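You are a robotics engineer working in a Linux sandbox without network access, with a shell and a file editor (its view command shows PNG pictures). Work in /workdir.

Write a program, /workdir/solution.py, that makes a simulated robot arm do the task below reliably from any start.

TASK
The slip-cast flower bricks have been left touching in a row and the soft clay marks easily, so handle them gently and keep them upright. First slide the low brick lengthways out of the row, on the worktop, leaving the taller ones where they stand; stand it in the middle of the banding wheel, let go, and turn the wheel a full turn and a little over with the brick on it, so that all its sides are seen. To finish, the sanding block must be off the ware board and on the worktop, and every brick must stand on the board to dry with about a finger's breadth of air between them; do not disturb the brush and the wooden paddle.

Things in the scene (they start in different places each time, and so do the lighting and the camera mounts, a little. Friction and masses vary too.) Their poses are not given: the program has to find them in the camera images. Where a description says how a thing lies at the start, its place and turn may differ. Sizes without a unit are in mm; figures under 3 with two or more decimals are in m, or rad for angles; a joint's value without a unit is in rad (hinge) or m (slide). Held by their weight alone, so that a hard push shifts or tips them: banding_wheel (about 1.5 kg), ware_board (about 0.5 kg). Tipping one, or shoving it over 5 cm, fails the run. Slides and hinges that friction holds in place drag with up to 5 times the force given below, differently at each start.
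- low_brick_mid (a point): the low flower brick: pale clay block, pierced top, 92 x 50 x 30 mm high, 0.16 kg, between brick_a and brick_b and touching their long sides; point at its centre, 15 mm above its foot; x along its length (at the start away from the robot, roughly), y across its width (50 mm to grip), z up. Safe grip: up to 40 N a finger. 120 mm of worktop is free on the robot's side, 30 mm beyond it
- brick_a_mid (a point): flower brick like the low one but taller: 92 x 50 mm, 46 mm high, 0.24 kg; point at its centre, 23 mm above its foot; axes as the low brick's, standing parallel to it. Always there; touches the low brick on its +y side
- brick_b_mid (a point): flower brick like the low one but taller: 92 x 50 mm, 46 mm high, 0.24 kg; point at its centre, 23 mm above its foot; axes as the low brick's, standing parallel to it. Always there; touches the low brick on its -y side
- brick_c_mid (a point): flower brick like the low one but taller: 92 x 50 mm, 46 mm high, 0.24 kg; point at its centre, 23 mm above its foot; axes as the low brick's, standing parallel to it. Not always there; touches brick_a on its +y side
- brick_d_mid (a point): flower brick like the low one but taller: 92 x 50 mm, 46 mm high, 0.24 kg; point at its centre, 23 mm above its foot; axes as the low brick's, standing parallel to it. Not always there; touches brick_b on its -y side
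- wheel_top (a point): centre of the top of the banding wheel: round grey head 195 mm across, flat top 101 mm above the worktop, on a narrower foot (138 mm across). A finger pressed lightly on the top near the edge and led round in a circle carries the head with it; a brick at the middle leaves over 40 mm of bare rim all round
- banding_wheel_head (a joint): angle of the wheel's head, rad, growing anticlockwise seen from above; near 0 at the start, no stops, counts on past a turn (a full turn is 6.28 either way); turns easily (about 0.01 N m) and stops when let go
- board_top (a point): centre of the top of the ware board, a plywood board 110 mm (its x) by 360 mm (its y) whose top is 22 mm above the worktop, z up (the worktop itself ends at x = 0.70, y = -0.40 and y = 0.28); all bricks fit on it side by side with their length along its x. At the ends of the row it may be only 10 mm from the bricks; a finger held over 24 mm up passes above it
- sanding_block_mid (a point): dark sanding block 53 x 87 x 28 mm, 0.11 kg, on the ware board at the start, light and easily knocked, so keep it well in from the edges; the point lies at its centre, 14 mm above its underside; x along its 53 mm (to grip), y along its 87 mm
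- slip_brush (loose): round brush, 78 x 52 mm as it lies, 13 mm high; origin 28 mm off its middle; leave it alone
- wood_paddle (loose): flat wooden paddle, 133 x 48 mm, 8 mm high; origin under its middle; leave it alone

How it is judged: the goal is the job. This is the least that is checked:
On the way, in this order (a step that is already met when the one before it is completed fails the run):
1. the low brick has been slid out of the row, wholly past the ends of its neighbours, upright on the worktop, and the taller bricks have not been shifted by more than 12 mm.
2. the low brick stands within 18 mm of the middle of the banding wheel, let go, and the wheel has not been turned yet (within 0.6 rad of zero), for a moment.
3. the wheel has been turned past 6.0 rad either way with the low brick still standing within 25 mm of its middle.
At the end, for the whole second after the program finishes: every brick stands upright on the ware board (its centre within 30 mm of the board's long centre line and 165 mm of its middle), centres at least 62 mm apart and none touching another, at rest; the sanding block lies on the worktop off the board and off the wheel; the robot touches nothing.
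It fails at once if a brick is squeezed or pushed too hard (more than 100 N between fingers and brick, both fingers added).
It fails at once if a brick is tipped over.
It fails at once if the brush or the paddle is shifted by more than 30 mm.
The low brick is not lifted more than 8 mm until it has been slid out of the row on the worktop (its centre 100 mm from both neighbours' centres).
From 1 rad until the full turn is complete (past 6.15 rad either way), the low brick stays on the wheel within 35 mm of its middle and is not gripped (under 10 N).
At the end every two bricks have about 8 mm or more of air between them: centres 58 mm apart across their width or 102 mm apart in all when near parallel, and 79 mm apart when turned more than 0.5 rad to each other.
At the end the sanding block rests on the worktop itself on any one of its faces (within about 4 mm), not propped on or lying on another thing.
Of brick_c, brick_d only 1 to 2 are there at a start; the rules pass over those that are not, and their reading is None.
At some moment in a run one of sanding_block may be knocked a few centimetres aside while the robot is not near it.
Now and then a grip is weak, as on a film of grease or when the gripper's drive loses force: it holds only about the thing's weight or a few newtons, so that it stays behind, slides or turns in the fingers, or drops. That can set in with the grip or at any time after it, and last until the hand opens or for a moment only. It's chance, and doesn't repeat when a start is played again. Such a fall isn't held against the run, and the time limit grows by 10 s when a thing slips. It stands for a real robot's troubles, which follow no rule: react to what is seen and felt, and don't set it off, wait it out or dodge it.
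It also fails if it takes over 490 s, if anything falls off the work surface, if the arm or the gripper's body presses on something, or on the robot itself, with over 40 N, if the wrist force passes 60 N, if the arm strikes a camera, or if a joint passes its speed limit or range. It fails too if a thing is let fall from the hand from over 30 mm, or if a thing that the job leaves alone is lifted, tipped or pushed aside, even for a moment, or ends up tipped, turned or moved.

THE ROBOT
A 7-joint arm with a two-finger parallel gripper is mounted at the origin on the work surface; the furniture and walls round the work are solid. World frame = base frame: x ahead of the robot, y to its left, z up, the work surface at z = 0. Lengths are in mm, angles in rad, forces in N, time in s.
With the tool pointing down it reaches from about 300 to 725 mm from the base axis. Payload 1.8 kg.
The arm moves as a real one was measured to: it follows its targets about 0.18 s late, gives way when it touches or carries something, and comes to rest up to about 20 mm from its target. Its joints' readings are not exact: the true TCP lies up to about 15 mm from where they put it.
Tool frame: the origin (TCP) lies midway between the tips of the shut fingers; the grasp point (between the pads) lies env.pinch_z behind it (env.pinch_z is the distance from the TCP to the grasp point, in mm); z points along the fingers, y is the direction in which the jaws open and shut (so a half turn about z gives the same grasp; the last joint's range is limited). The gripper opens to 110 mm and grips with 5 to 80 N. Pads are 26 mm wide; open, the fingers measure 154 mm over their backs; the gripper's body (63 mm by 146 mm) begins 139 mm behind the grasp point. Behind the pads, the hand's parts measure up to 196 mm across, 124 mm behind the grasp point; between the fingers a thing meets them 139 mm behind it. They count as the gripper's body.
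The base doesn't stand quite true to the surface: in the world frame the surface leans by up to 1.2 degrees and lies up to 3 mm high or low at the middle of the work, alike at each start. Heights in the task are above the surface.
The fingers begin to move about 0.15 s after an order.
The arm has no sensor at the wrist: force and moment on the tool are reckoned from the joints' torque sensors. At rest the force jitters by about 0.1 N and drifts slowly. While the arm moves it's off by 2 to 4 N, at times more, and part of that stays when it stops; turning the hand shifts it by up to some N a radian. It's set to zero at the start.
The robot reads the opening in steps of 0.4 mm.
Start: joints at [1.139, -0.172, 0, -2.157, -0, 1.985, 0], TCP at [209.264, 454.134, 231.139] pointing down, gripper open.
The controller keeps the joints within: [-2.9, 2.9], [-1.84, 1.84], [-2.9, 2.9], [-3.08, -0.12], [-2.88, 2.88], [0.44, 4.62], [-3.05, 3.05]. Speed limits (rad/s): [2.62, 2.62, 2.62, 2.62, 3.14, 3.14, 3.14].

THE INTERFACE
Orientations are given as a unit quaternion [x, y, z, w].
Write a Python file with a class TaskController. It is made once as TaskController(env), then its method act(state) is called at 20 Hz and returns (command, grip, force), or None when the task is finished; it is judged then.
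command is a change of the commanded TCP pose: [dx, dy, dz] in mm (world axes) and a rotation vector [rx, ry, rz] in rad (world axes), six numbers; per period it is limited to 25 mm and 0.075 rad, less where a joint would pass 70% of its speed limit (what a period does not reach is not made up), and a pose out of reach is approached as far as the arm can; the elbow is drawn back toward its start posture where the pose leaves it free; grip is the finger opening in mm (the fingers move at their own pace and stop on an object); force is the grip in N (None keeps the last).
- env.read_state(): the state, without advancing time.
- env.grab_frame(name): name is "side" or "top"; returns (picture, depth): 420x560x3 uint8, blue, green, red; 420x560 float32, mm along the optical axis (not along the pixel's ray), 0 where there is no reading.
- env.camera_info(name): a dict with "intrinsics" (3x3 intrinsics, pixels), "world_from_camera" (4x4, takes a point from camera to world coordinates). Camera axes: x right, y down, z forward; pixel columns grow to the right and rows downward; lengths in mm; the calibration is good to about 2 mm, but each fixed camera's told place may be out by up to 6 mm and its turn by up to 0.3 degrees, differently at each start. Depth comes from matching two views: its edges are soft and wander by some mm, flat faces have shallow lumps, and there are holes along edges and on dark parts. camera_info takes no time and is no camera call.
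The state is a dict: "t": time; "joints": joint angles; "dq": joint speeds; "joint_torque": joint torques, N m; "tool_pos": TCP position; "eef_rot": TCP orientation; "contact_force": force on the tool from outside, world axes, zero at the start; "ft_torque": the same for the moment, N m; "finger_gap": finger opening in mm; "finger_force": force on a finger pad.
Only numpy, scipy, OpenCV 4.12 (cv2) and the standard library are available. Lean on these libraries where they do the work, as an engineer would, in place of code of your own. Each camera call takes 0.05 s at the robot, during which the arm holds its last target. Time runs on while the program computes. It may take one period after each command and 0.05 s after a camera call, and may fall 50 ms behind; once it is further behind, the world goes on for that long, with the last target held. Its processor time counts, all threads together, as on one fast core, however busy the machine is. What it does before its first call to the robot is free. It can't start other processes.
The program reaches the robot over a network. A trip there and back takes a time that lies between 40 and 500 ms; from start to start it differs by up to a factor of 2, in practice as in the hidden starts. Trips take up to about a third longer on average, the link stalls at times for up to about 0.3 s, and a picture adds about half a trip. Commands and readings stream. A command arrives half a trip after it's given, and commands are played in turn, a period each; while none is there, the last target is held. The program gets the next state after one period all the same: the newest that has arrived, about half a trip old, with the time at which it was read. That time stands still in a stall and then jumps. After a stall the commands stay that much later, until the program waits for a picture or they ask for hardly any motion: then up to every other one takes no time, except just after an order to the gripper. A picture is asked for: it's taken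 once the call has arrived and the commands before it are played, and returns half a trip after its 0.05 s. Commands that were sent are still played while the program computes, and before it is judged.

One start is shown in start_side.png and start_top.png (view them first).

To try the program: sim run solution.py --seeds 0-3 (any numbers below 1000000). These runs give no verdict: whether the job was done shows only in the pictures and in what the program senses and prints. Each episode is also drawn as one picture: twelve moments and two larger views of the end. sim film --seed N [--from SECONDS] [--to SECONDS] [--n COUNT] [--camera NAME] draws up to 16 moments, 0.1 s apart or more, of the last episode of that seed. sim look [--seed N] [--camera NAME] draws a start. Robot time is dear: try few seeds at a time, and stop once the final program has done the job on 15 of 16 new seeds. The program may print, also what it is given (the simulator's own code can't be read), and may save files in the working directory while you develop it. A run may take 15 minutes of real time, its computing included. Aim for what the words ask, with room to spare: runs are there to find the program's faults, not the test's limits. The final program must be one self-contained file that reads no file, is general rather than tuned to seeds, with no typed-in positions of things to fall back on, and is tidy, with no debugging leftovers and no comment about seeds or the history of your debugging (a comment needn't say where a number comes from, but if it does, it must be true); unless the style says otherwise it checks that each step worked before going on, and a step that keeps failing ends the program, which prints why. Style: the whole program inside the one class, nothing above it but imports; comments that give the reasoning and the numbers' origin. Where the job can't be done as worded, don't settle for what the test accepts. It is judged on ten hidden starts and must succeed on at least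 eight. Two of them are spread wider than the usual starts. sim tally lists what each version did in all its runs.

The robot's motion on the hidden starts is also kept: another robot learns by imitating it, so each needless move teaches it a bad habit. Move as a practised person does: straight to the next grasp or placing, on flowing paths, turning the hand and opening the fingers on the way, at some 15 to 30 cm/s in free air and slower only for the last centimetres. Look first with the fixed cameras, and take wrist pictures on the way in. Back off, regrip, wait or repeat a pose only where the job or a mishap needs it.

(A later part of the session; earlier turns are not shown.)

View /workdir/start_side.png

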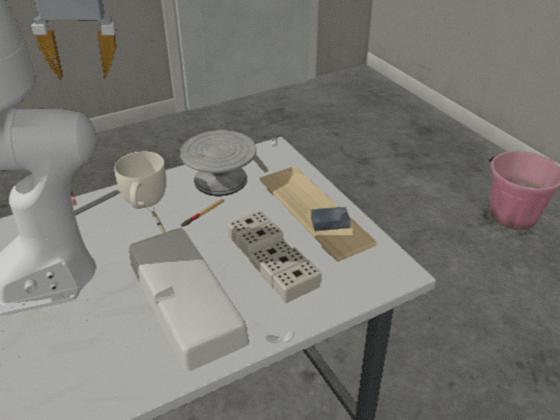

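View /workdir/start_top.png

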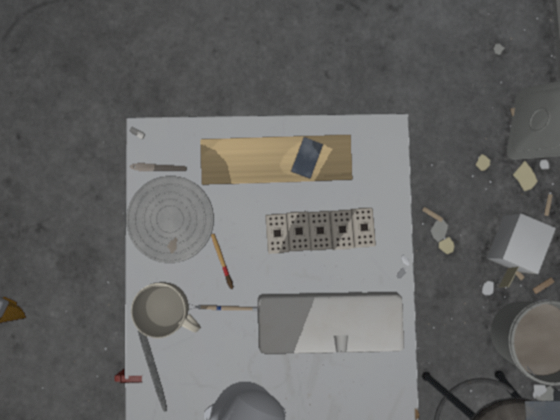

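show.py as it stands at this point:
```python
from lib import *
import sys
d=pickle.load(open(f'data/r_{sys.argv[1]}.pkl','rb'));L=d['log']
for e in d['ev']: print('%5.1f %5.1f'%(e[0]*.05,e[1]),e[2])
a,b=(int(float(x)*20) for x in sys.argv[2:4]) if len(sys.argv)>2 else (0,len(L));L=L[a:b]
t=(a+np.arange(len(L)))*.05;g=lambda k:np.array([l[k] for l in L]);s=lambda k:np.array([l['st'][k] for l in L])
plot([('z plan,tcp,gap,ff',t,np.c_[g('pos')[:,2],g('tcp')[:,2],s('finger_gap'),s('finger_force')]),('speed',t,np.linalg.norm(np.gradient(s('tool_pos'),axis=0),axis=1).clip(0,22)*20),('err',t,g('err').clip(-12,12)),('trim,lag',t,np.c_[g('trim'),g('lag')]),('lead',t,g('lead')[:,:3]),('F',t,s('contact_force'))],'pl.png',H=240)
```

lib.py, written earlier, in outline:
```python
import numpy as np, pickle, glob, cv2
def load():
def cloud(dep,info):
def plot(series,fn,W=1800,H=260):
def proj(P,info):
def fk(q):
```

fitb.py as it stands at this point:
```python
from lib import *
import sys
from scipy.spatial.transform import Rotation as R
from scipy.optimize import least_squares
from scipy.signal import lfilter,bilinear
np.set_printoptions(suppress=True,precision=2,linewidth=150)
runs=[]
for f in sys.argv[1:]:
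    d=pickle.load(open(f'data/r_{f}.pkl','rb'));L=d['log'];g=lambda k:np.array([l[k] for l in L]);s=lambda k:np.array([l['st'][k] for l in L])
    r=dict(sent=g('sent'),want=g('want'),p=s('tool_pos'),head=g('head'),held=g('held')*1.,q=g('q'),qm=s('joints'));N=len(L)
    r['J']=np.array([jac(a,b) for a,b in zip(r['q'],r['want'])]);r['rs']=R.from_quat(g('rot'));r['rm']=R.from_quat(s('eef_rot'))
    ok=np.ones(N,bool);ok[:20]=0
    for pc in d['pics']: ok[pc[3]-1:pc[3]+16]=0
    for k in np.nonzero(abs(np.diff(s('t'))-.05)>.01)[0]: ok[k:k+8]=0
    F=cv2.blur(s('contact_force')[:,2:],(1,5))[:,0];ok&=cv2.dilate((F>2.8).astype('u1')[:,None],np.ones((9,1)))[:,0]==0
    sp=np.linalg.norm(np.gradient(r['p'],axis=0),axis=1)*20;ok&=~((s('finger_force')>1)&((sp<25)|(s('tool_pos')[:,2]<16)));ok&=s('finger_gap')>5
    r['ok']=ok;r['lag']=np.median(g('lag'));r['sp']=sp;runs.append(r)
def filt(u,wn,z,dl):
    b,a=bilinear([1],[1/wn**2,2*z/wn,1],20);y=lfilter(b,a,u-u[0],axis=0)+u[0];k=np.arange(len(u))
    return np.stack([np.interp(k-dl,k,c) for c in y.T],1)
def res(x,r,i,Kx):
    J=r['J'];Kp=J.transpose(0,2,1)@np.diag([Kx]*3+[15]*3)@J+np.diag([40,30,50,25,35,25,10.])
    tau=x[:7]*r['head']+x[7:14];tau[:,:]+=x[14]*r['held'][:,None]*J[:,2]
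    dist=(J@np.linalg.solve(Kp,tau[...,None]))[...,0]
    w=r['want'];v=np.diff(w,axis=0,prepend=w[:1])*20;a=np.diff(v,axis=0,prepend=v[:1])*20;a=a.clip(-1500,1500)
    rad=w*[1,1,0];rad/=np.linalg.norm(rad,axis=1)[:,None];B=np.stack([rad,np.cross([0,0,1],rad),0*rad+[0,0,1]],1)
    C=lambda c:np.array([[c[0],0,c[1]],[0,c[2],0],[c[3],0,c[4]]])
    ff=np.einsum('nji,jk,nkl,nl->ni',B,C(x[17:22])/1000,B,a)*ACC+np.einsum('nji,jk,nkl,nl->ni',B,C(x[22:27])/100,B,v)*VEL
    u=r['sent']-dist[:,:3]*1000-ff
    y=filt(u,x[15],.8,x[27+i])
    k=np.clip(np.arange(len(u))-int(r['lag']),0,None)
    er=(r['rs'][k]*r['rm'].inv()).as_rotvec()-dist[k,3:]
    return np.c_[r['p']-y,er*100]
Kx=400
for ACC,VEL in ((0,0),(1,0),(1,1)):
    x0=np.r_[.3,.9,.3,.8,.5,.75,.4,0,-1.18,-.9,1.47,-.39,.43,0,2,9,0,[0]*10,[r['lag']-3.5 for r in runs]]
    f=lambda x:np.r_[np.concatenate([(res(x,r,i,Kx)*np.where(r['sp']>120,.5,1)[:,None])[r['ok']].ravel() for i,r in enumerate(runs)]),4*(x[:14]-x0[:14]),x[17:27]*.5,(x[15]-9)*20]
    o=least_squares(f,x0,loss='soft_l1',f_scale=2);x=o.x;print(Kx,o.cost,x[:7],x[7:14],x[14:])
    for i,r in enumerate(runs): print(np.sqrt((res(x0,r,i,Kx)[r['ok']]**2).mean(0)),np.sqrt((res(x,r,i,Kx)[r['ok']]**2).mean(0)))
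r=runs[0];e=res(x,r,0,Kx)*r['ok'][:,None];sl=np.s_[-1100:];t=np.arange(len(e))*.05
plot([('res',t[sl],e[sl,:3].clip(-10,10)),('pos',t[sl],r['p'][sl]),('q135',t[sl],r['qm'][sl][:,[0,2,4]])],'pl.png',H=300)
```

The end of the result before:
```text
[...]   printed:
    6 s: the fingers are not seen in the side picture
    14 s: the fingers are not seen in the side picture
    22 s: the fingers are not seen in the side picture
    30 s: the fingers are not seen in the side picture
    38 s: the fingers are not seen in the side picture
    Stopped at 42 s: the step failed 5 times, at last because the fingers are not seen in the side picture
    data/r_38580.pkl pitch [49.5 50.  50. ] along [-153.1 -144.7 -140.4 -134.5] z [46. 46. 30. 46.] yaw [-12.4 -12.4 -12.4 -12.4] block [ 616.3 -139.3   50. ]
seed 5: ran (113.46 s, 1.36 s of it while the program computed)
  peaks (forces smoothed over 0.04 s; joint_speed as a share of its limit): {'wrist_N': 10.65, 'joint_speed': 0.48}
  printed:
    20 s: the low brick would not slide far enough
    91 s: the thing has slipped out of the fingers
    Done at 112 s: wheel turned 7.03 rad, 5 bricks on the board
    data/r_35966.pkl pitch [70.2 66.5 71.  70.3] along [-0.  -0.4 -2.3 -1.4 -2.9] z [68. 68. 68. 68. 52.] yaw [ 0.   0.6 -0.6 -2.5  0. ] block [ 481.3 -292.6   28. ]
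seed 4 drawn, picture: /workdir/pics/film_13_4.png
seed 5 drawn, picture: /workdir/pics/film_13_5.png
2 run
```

```bash
cd /workdir; python3 show.py 35966 0 45; cp pl.png pl1.png; python3 show.py 35966 45 105 >/dev/null; python3 -c "
from lib import *
ims=[]
for f,k in(('38580',2),('35966',2)):
  d=pickle.load(open(f'data/r_{f}.pkl','rb'));n,fr,st,i=d['pics'][k];u=proj(st['tool_pos']+[0,0,90],d['info']['side']).astype(int);im=fr[0][u[1]-80:u[1]+70,u[0]-70:u[0]+70]
  g=cv2.GaussianBlur(im.astype('f4'),(0,0),.6);sc=(g[...,2]-g[...,0])/(g[...,2]+g[...,0]+1);ims+=[im,cv2.applyColorMap((sc*350).clip(0,255).astype('u1'),cv2.COLORMAP_TURBO)]
cv2.imwrite('m.png',cv2.resize(np.hstack(ims),None,fx=3,fy=3))"
```

View /workdir/m.png

View /workdir/pl1.png

View /workdir/pl.png

```text
  2.9   5.4 sight True (array([399.7, -48.6, 125.1]), array([-3.8,  8.2, -2. ])) [395.9 -40.4 123.1]
  2.9   5.4 pick [417.5 -87.7  30. ] -0.07 [ -0.  -0. 100.]
  5.7   8.2  picked tcp [415.2 -88.3   6.5] err [-2.3 -0.6  0.5] hang 6.5 False
  7.8  10.3  dragged 70.0 [-67.1   6.7] [-67.4   1.7]
  7.8  10.3  letgo tcp [348.1 -81.6   6.6] err [0.4 0.8 2.6] F [ 1.8 -2.3 -1.7] gap 90.1 22.0
  8.1  10.6 pick [350.4 -81.   30. ] -0.07 [ -0.  -0. 100.]
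 12.5  15.0  picked tcp [346.1 -79.4   6.5] err [-1.7  1.4  0.5] hang 6.5 True
 22.5  25.0  letgo tcp [319.7 -81.1   8.8] err [ 1.5 -1.4  4.3] F [ 4.  -1.5 -1.5] gap 48.0 22.0
 25.4  28.7 SURVEY (array([319.5, -84.4,  30. ]), np.float64(-0.09), 30.0, np.float64(1.0)) (array([ 411.4, -190.9,   46. ]), np.float64(-0.01), 46.0, np.float64(1.0)) (array([ 411., -141.,   46.]), np.float64(-0.01), 46.0, np.float64(1.0)) (array([420.2, -36.4,  46. ]), np.float64(-0.09), 46.0, np.float64(1.0)) (array([425.6,  13.1,  46. ]), np.float64(-0.09), 46.0, np.float64(1.0)) (array([ 675.7, -121.7,   50. ]), np.float64(-0.13), 28.0, np.float64(1.0))
 25.4  28.7 pick [319.5 -84.4  30. ] -0.09 [  0.   0. 100.]
 29.4  33.0  picked tcp [317.4 -86.8   7.1] err [-2.  -2.5  1.1] hang 7.1 True
 32.8  36.4  letgo tcp [556.4 148.9 110.6] err [0.4 1.9 4.5] F [ 2.7 -0.8 -0.1] gap 48.4 21.9
 36.4  40.8 sight True (array([565.8, 220.4,  97.8]), array([-6.4,  8.3,  2.9])) [563.4 220.5 102.5]
 36.4  40.8 onwheel [-0.9 -2.6] -0.09
 42.3  47.7 sight True (array([614.3, 195.2, 102.8]), array([-4.9, 10.5,  2.5])) [615.1 196.5 102.8]
 42.3  47.7 onwheel [-1.3 -3. ] -0.12
 43.7  50.0 sight True (array([632.3, 145.3, 102.9]), array([-3.2, 13.2, -1.1])) [633.3 147.  101.3]
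 43.7  50.0 onwheel [-3.2 -0.4] -0.84
 43.7  50.9 survey moved [0. 0.] [0. 0.] [0. 0.] [0. 0.] [0. 0.] [ 0.1 -0.5]
 43.7  50.9 pick [ 675.9 -122.2   50. ] -0.11 [  0.  -0. 100.]
 47.8  55.1  picked tcp [ 677.6 -117.9   25.1] err [ 1.8  4.3 -2.9] hang 3.1 True
 50.5  57.8   lineup 13 [-6.3  6.2 -1.6]
 51.5  58.8  letgo tcp [ 481.9 -293.1    5.3] err [0.6 2.9 4.2] F [ 0.9 -2.5  0.4] gap 48.8 21.9
 51.8  60.1 survey moved [ 0.8 -1.9] [0. 0.] [0. 0.] [-0.2 -0.2] [0. 0.] [0. 0.]
 51.8  60.1 pick [ 411.4 -190.9   46. ] -0.01 [ -0.   0. 100.]
 55.8  64.1  picked tcp [ 409.1 -189.6   15. ] err [-2.3  1.3 -1. ] hang 15.0 False
 58.2  66.5   lineup 3 [-7.3 -0.6 -0.1]
 60.5  68.8  letgo tcp [ 616.3 -289.9   45.7] err [0.5 3.8 3. ] F [-1.   1.4  3.9] gap 90.1 22.0
 60.8  69.1 pick [ 411. -141.   46.] -0.01 [ -0.  -0. 100.]
 64.4  72.7  picked tcp [ 409.6 -138.9   15.2] err [-1.4  2.1 -0.8] hang 15.2 False
 66.4  74.7   lineup 4 [ 4.3 -5.4 -4.9]
 68.7  77.0  letgo tcp [ 619.9 -220.3   40.2] err [0.6 2.7 3. ] F [0.4 1.6 0.3] gap 90.5 22.0
 69.0  77.3 pick [420.  -36.6  46. ] -0.1 [ -0.  -0. 100.]
 71.4  79.7   lineup 8 [-8.8 -0.5  1.7]
 73.2  81.5  picked tcp [419.8 -34.9  15.2] err [-0.3  1.6 -0.8] hang 15.2 False
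 77.6  85.9  letgo tcp [ 621.7 -156.3   40.3] err [-1.  -2.7  3. ] F [ 0.1 -1.9  3.4] gap 90.5 22.0
 77.9  86.2 pick [425.6  13.1  46. ] -0.09 [  0.   0. 100.]
 80.2  88.5   lineup 8 [  0.1 -12.7   1.9]
 81.9  90.2  picked tcp [425.2  14.6  15.3] err [-0.4  1.6 -0.7] hang 15.3 False
 84.2  93.3 again True [424.1  10.6  46. ]
 84.8  93.9 pick [424.1  10.6  46. ] -0.13 [  0.   0. 100.]
 86.5  95.6   lineup 10 [-6.3 -0.3  2.6]
 88.2  97.4  picked tcp [424.3  12.7  15.4] err [ 0.3  2.1 -0.6] hang 15.4 False
 90.4  99.5   lineup 6 [ 5.   1.3 -5. ]
 92.7 101.8  letgo tcp [626.7 -83.9  40.1] err [ 0.6 -0.8  3. ] F [-1.9 -3.5  2.2] gap 90.5 22.0
 93.0 102.1 pick [555.4 144.6 131. ] -0.85 [  0.   0. 100.]
 95.2 104.3   lineup 8 [ -8.2 -11.1  -6.4]
 96.8 105.9  picked tcp [556.  144.6 105.2] err [ 0.6  0.  -1.8] hang 4.2 False
 99.9 109.0  letgo tcp [629.  -14.6  28.6] err [-0.5  0.2  4.4] F [ 0.2 -1.5 -1.6] gap 90.5 22.0
101.8 111.8 survey moved [-2.8  2.2] [0.2 4.1] [-0.2  4.3] [-2.2  0.9] [-1.3  1.9] [1.3 3.4]
```

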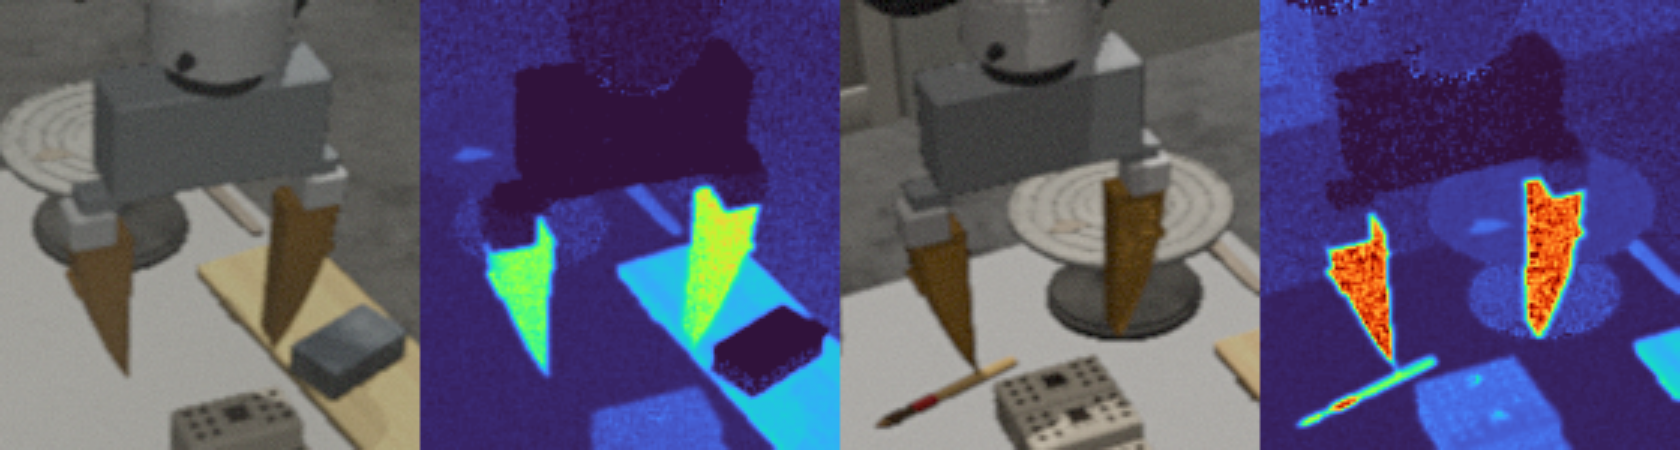

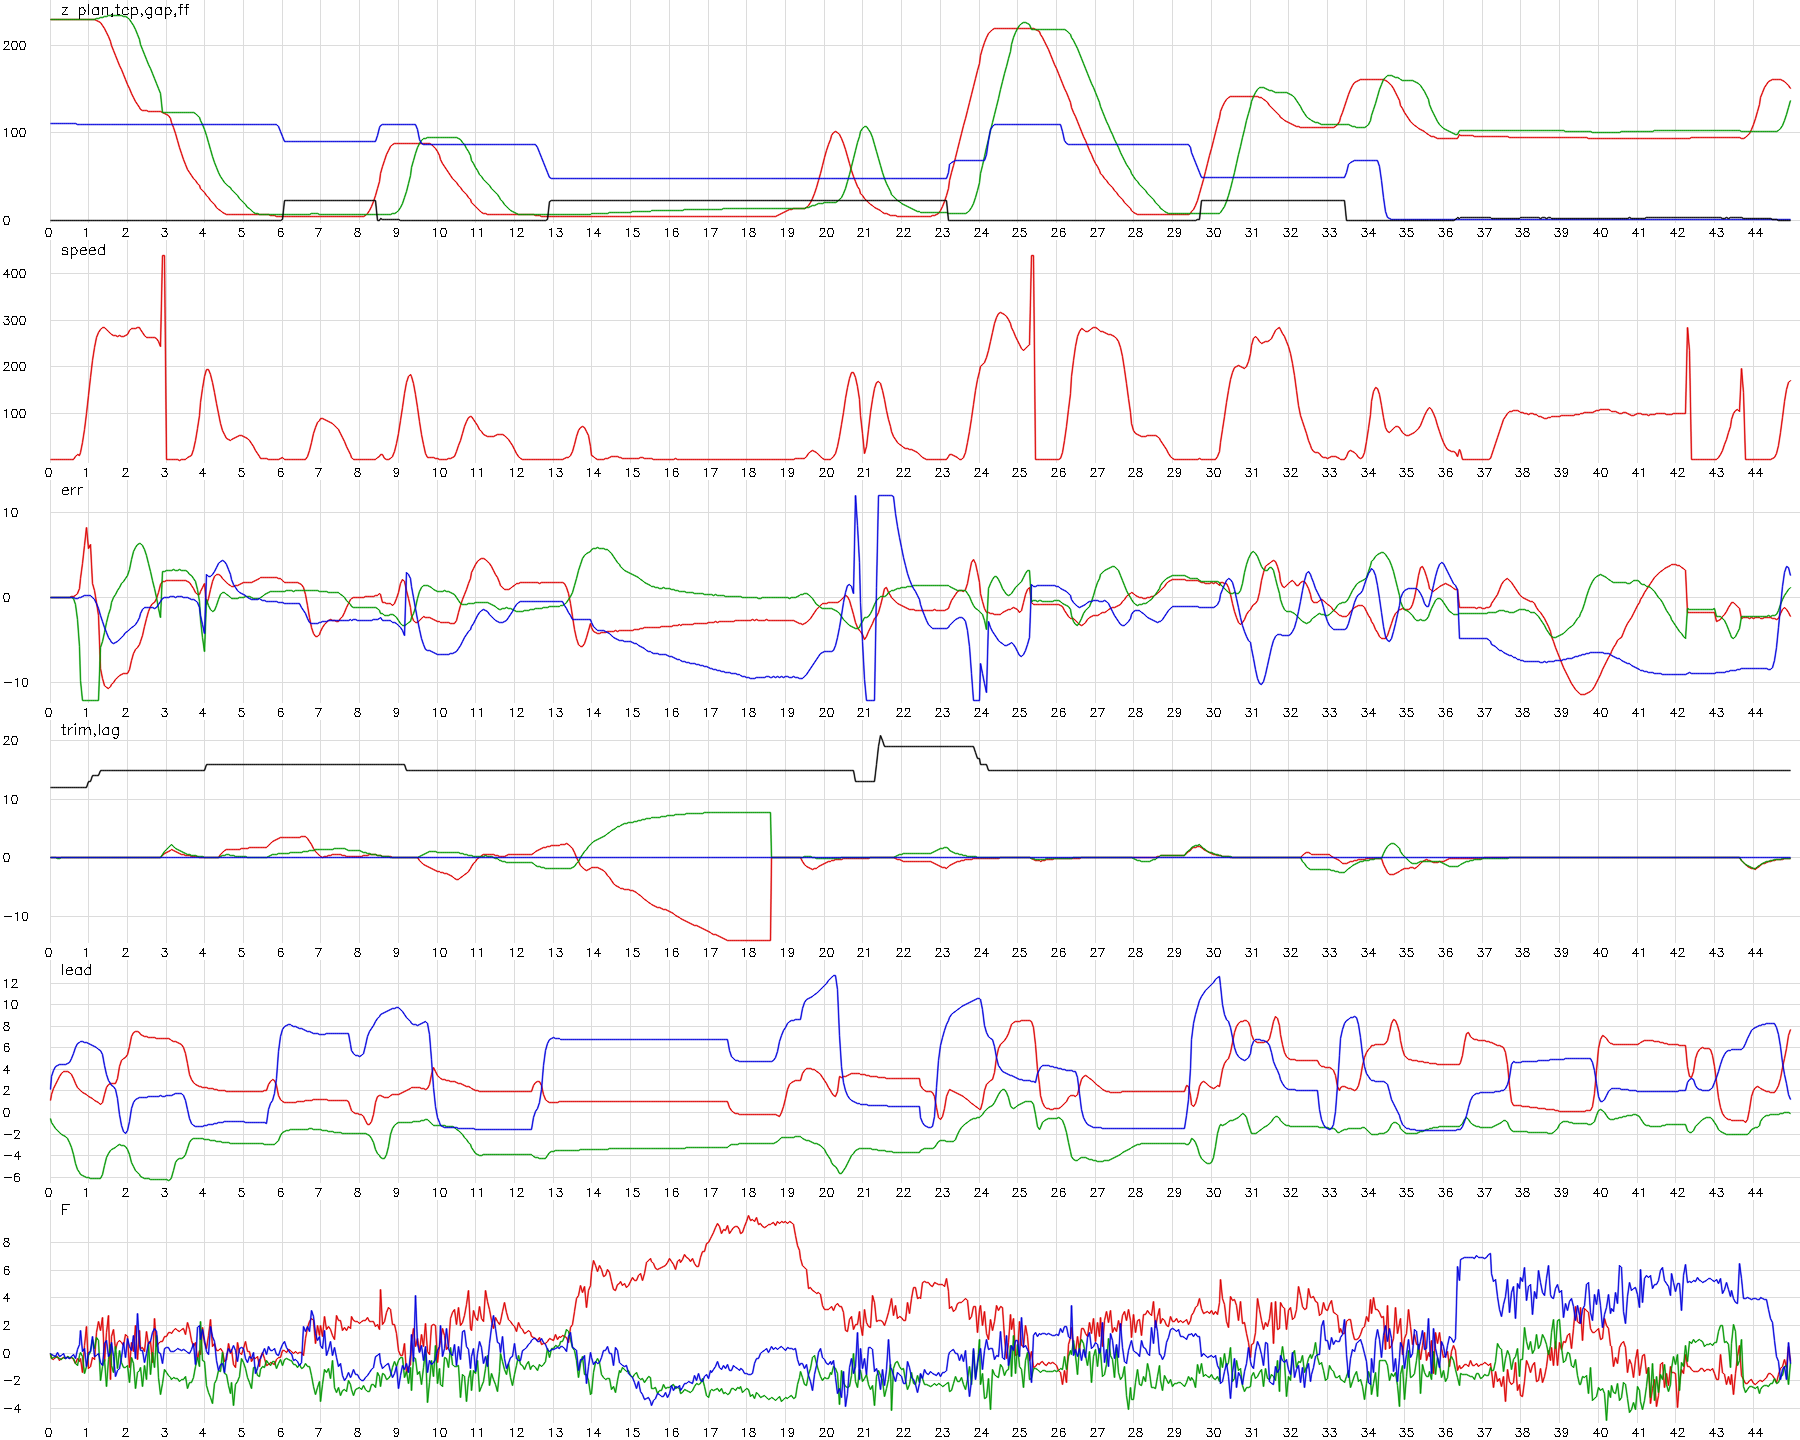

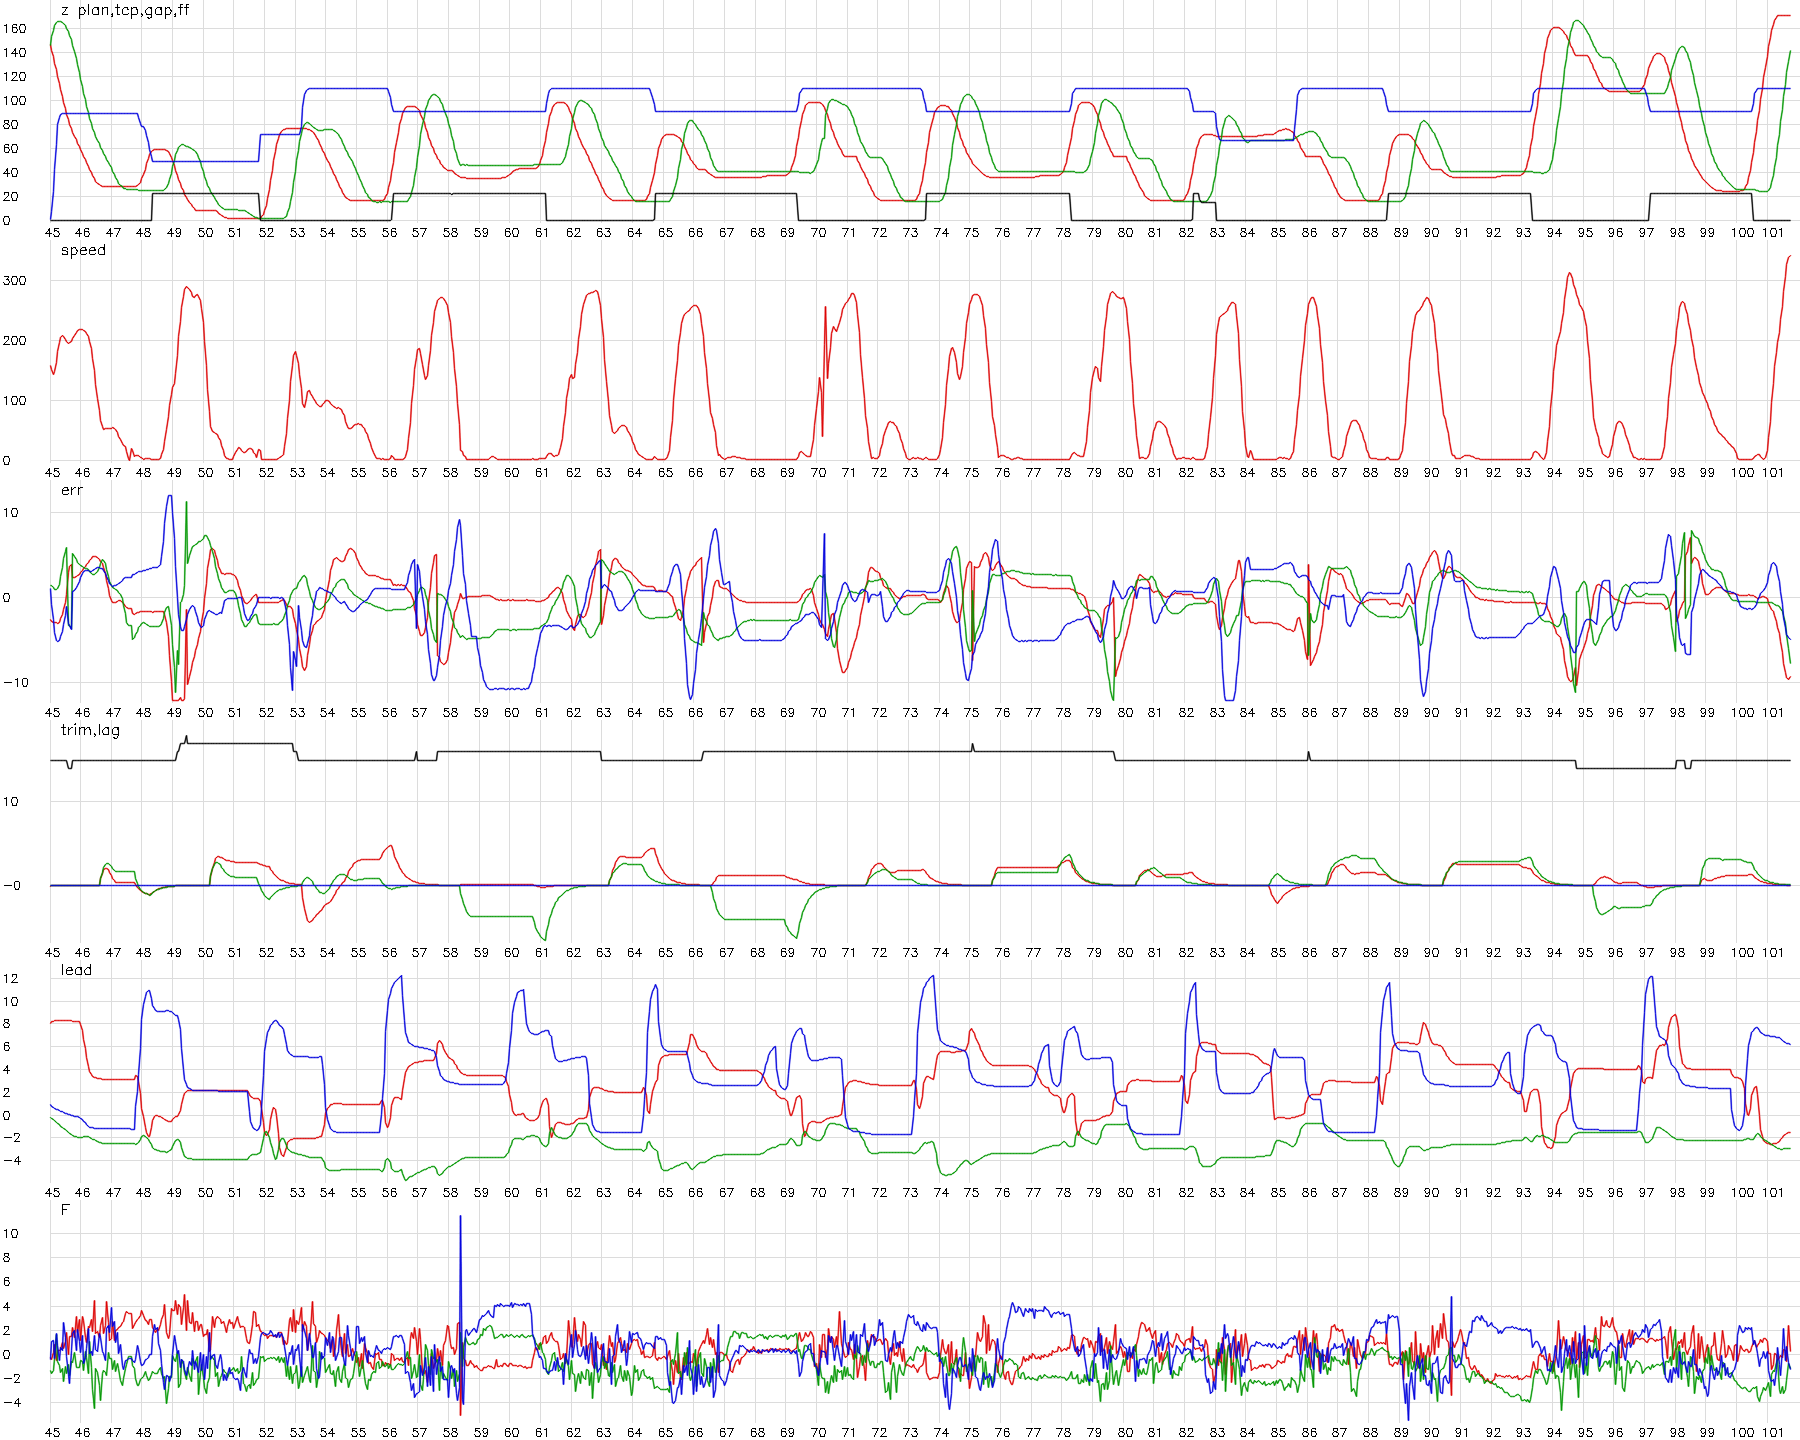

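```bash
cd /workdir; cp data/r_35966.pkl data/r_a.pkl; cp data/r_38368.pkl data/r_b.pkl; cp data/r_38580.pkl data/r_c.pkl; sed -i 's/for ACC,VEL in ((0,0),(1,0),(1,1))/for ACC,VEL in ((0,0),(1,0))/' fitb.py; python3 fitb.py a b c
```

```text
400 15091.128100034457 [-0.47  0.96 -0.46  0.93  1.01  0.65  0.4 ] [-0.16 -1.24 -0.59  1.63 -0.45  0.54  0.02] [ 1.88 16.02 20.58  0.    0.    0.    0.   -0.    0.    0.   -0.    0.   -0.   13.32  9.81 13.  ]
[5.5  4.13 4.04 0.72 0.78 0.71] [4.89 3.77 3.82 0.6  0.78 0.75]
[3.79 5.62 4.47 0.76 0.62 0.84] [3.84 3.13 3.64 0.67 0.7  0.84]
[4.04 3.36 3.92 1.13 0.62 0.53] [3.63 1.65 3.54 0.88 0.78 0.36]
400 13286.844512109059 [-0.4   1.04 -0.36  1.07  1.06  0.6   0.41] [-0.2  -1.13 -0.58  1.55 -0.45  0.54  0.02] [   2.09    8.29 -186.97    5.33    5.11    8.72   -1.55   12.94    0.     -0.     -0.     -0.      0.     11.32    7.79   11.04]
[5.5  4.13 4.04 0.72 0.78 0.71] [4.8  3.65 3.17 0.6  0.76 0.75]
[3.79 5.62 4.47 0.76 0.62 0.84] [3.64 2.72 2.68 0.69 0.7  0.86]
[4.04 3.36 3.92 1.13 0.62 0.53] [3.62 1.49 2.59 0.87 0.87 0.37]
```

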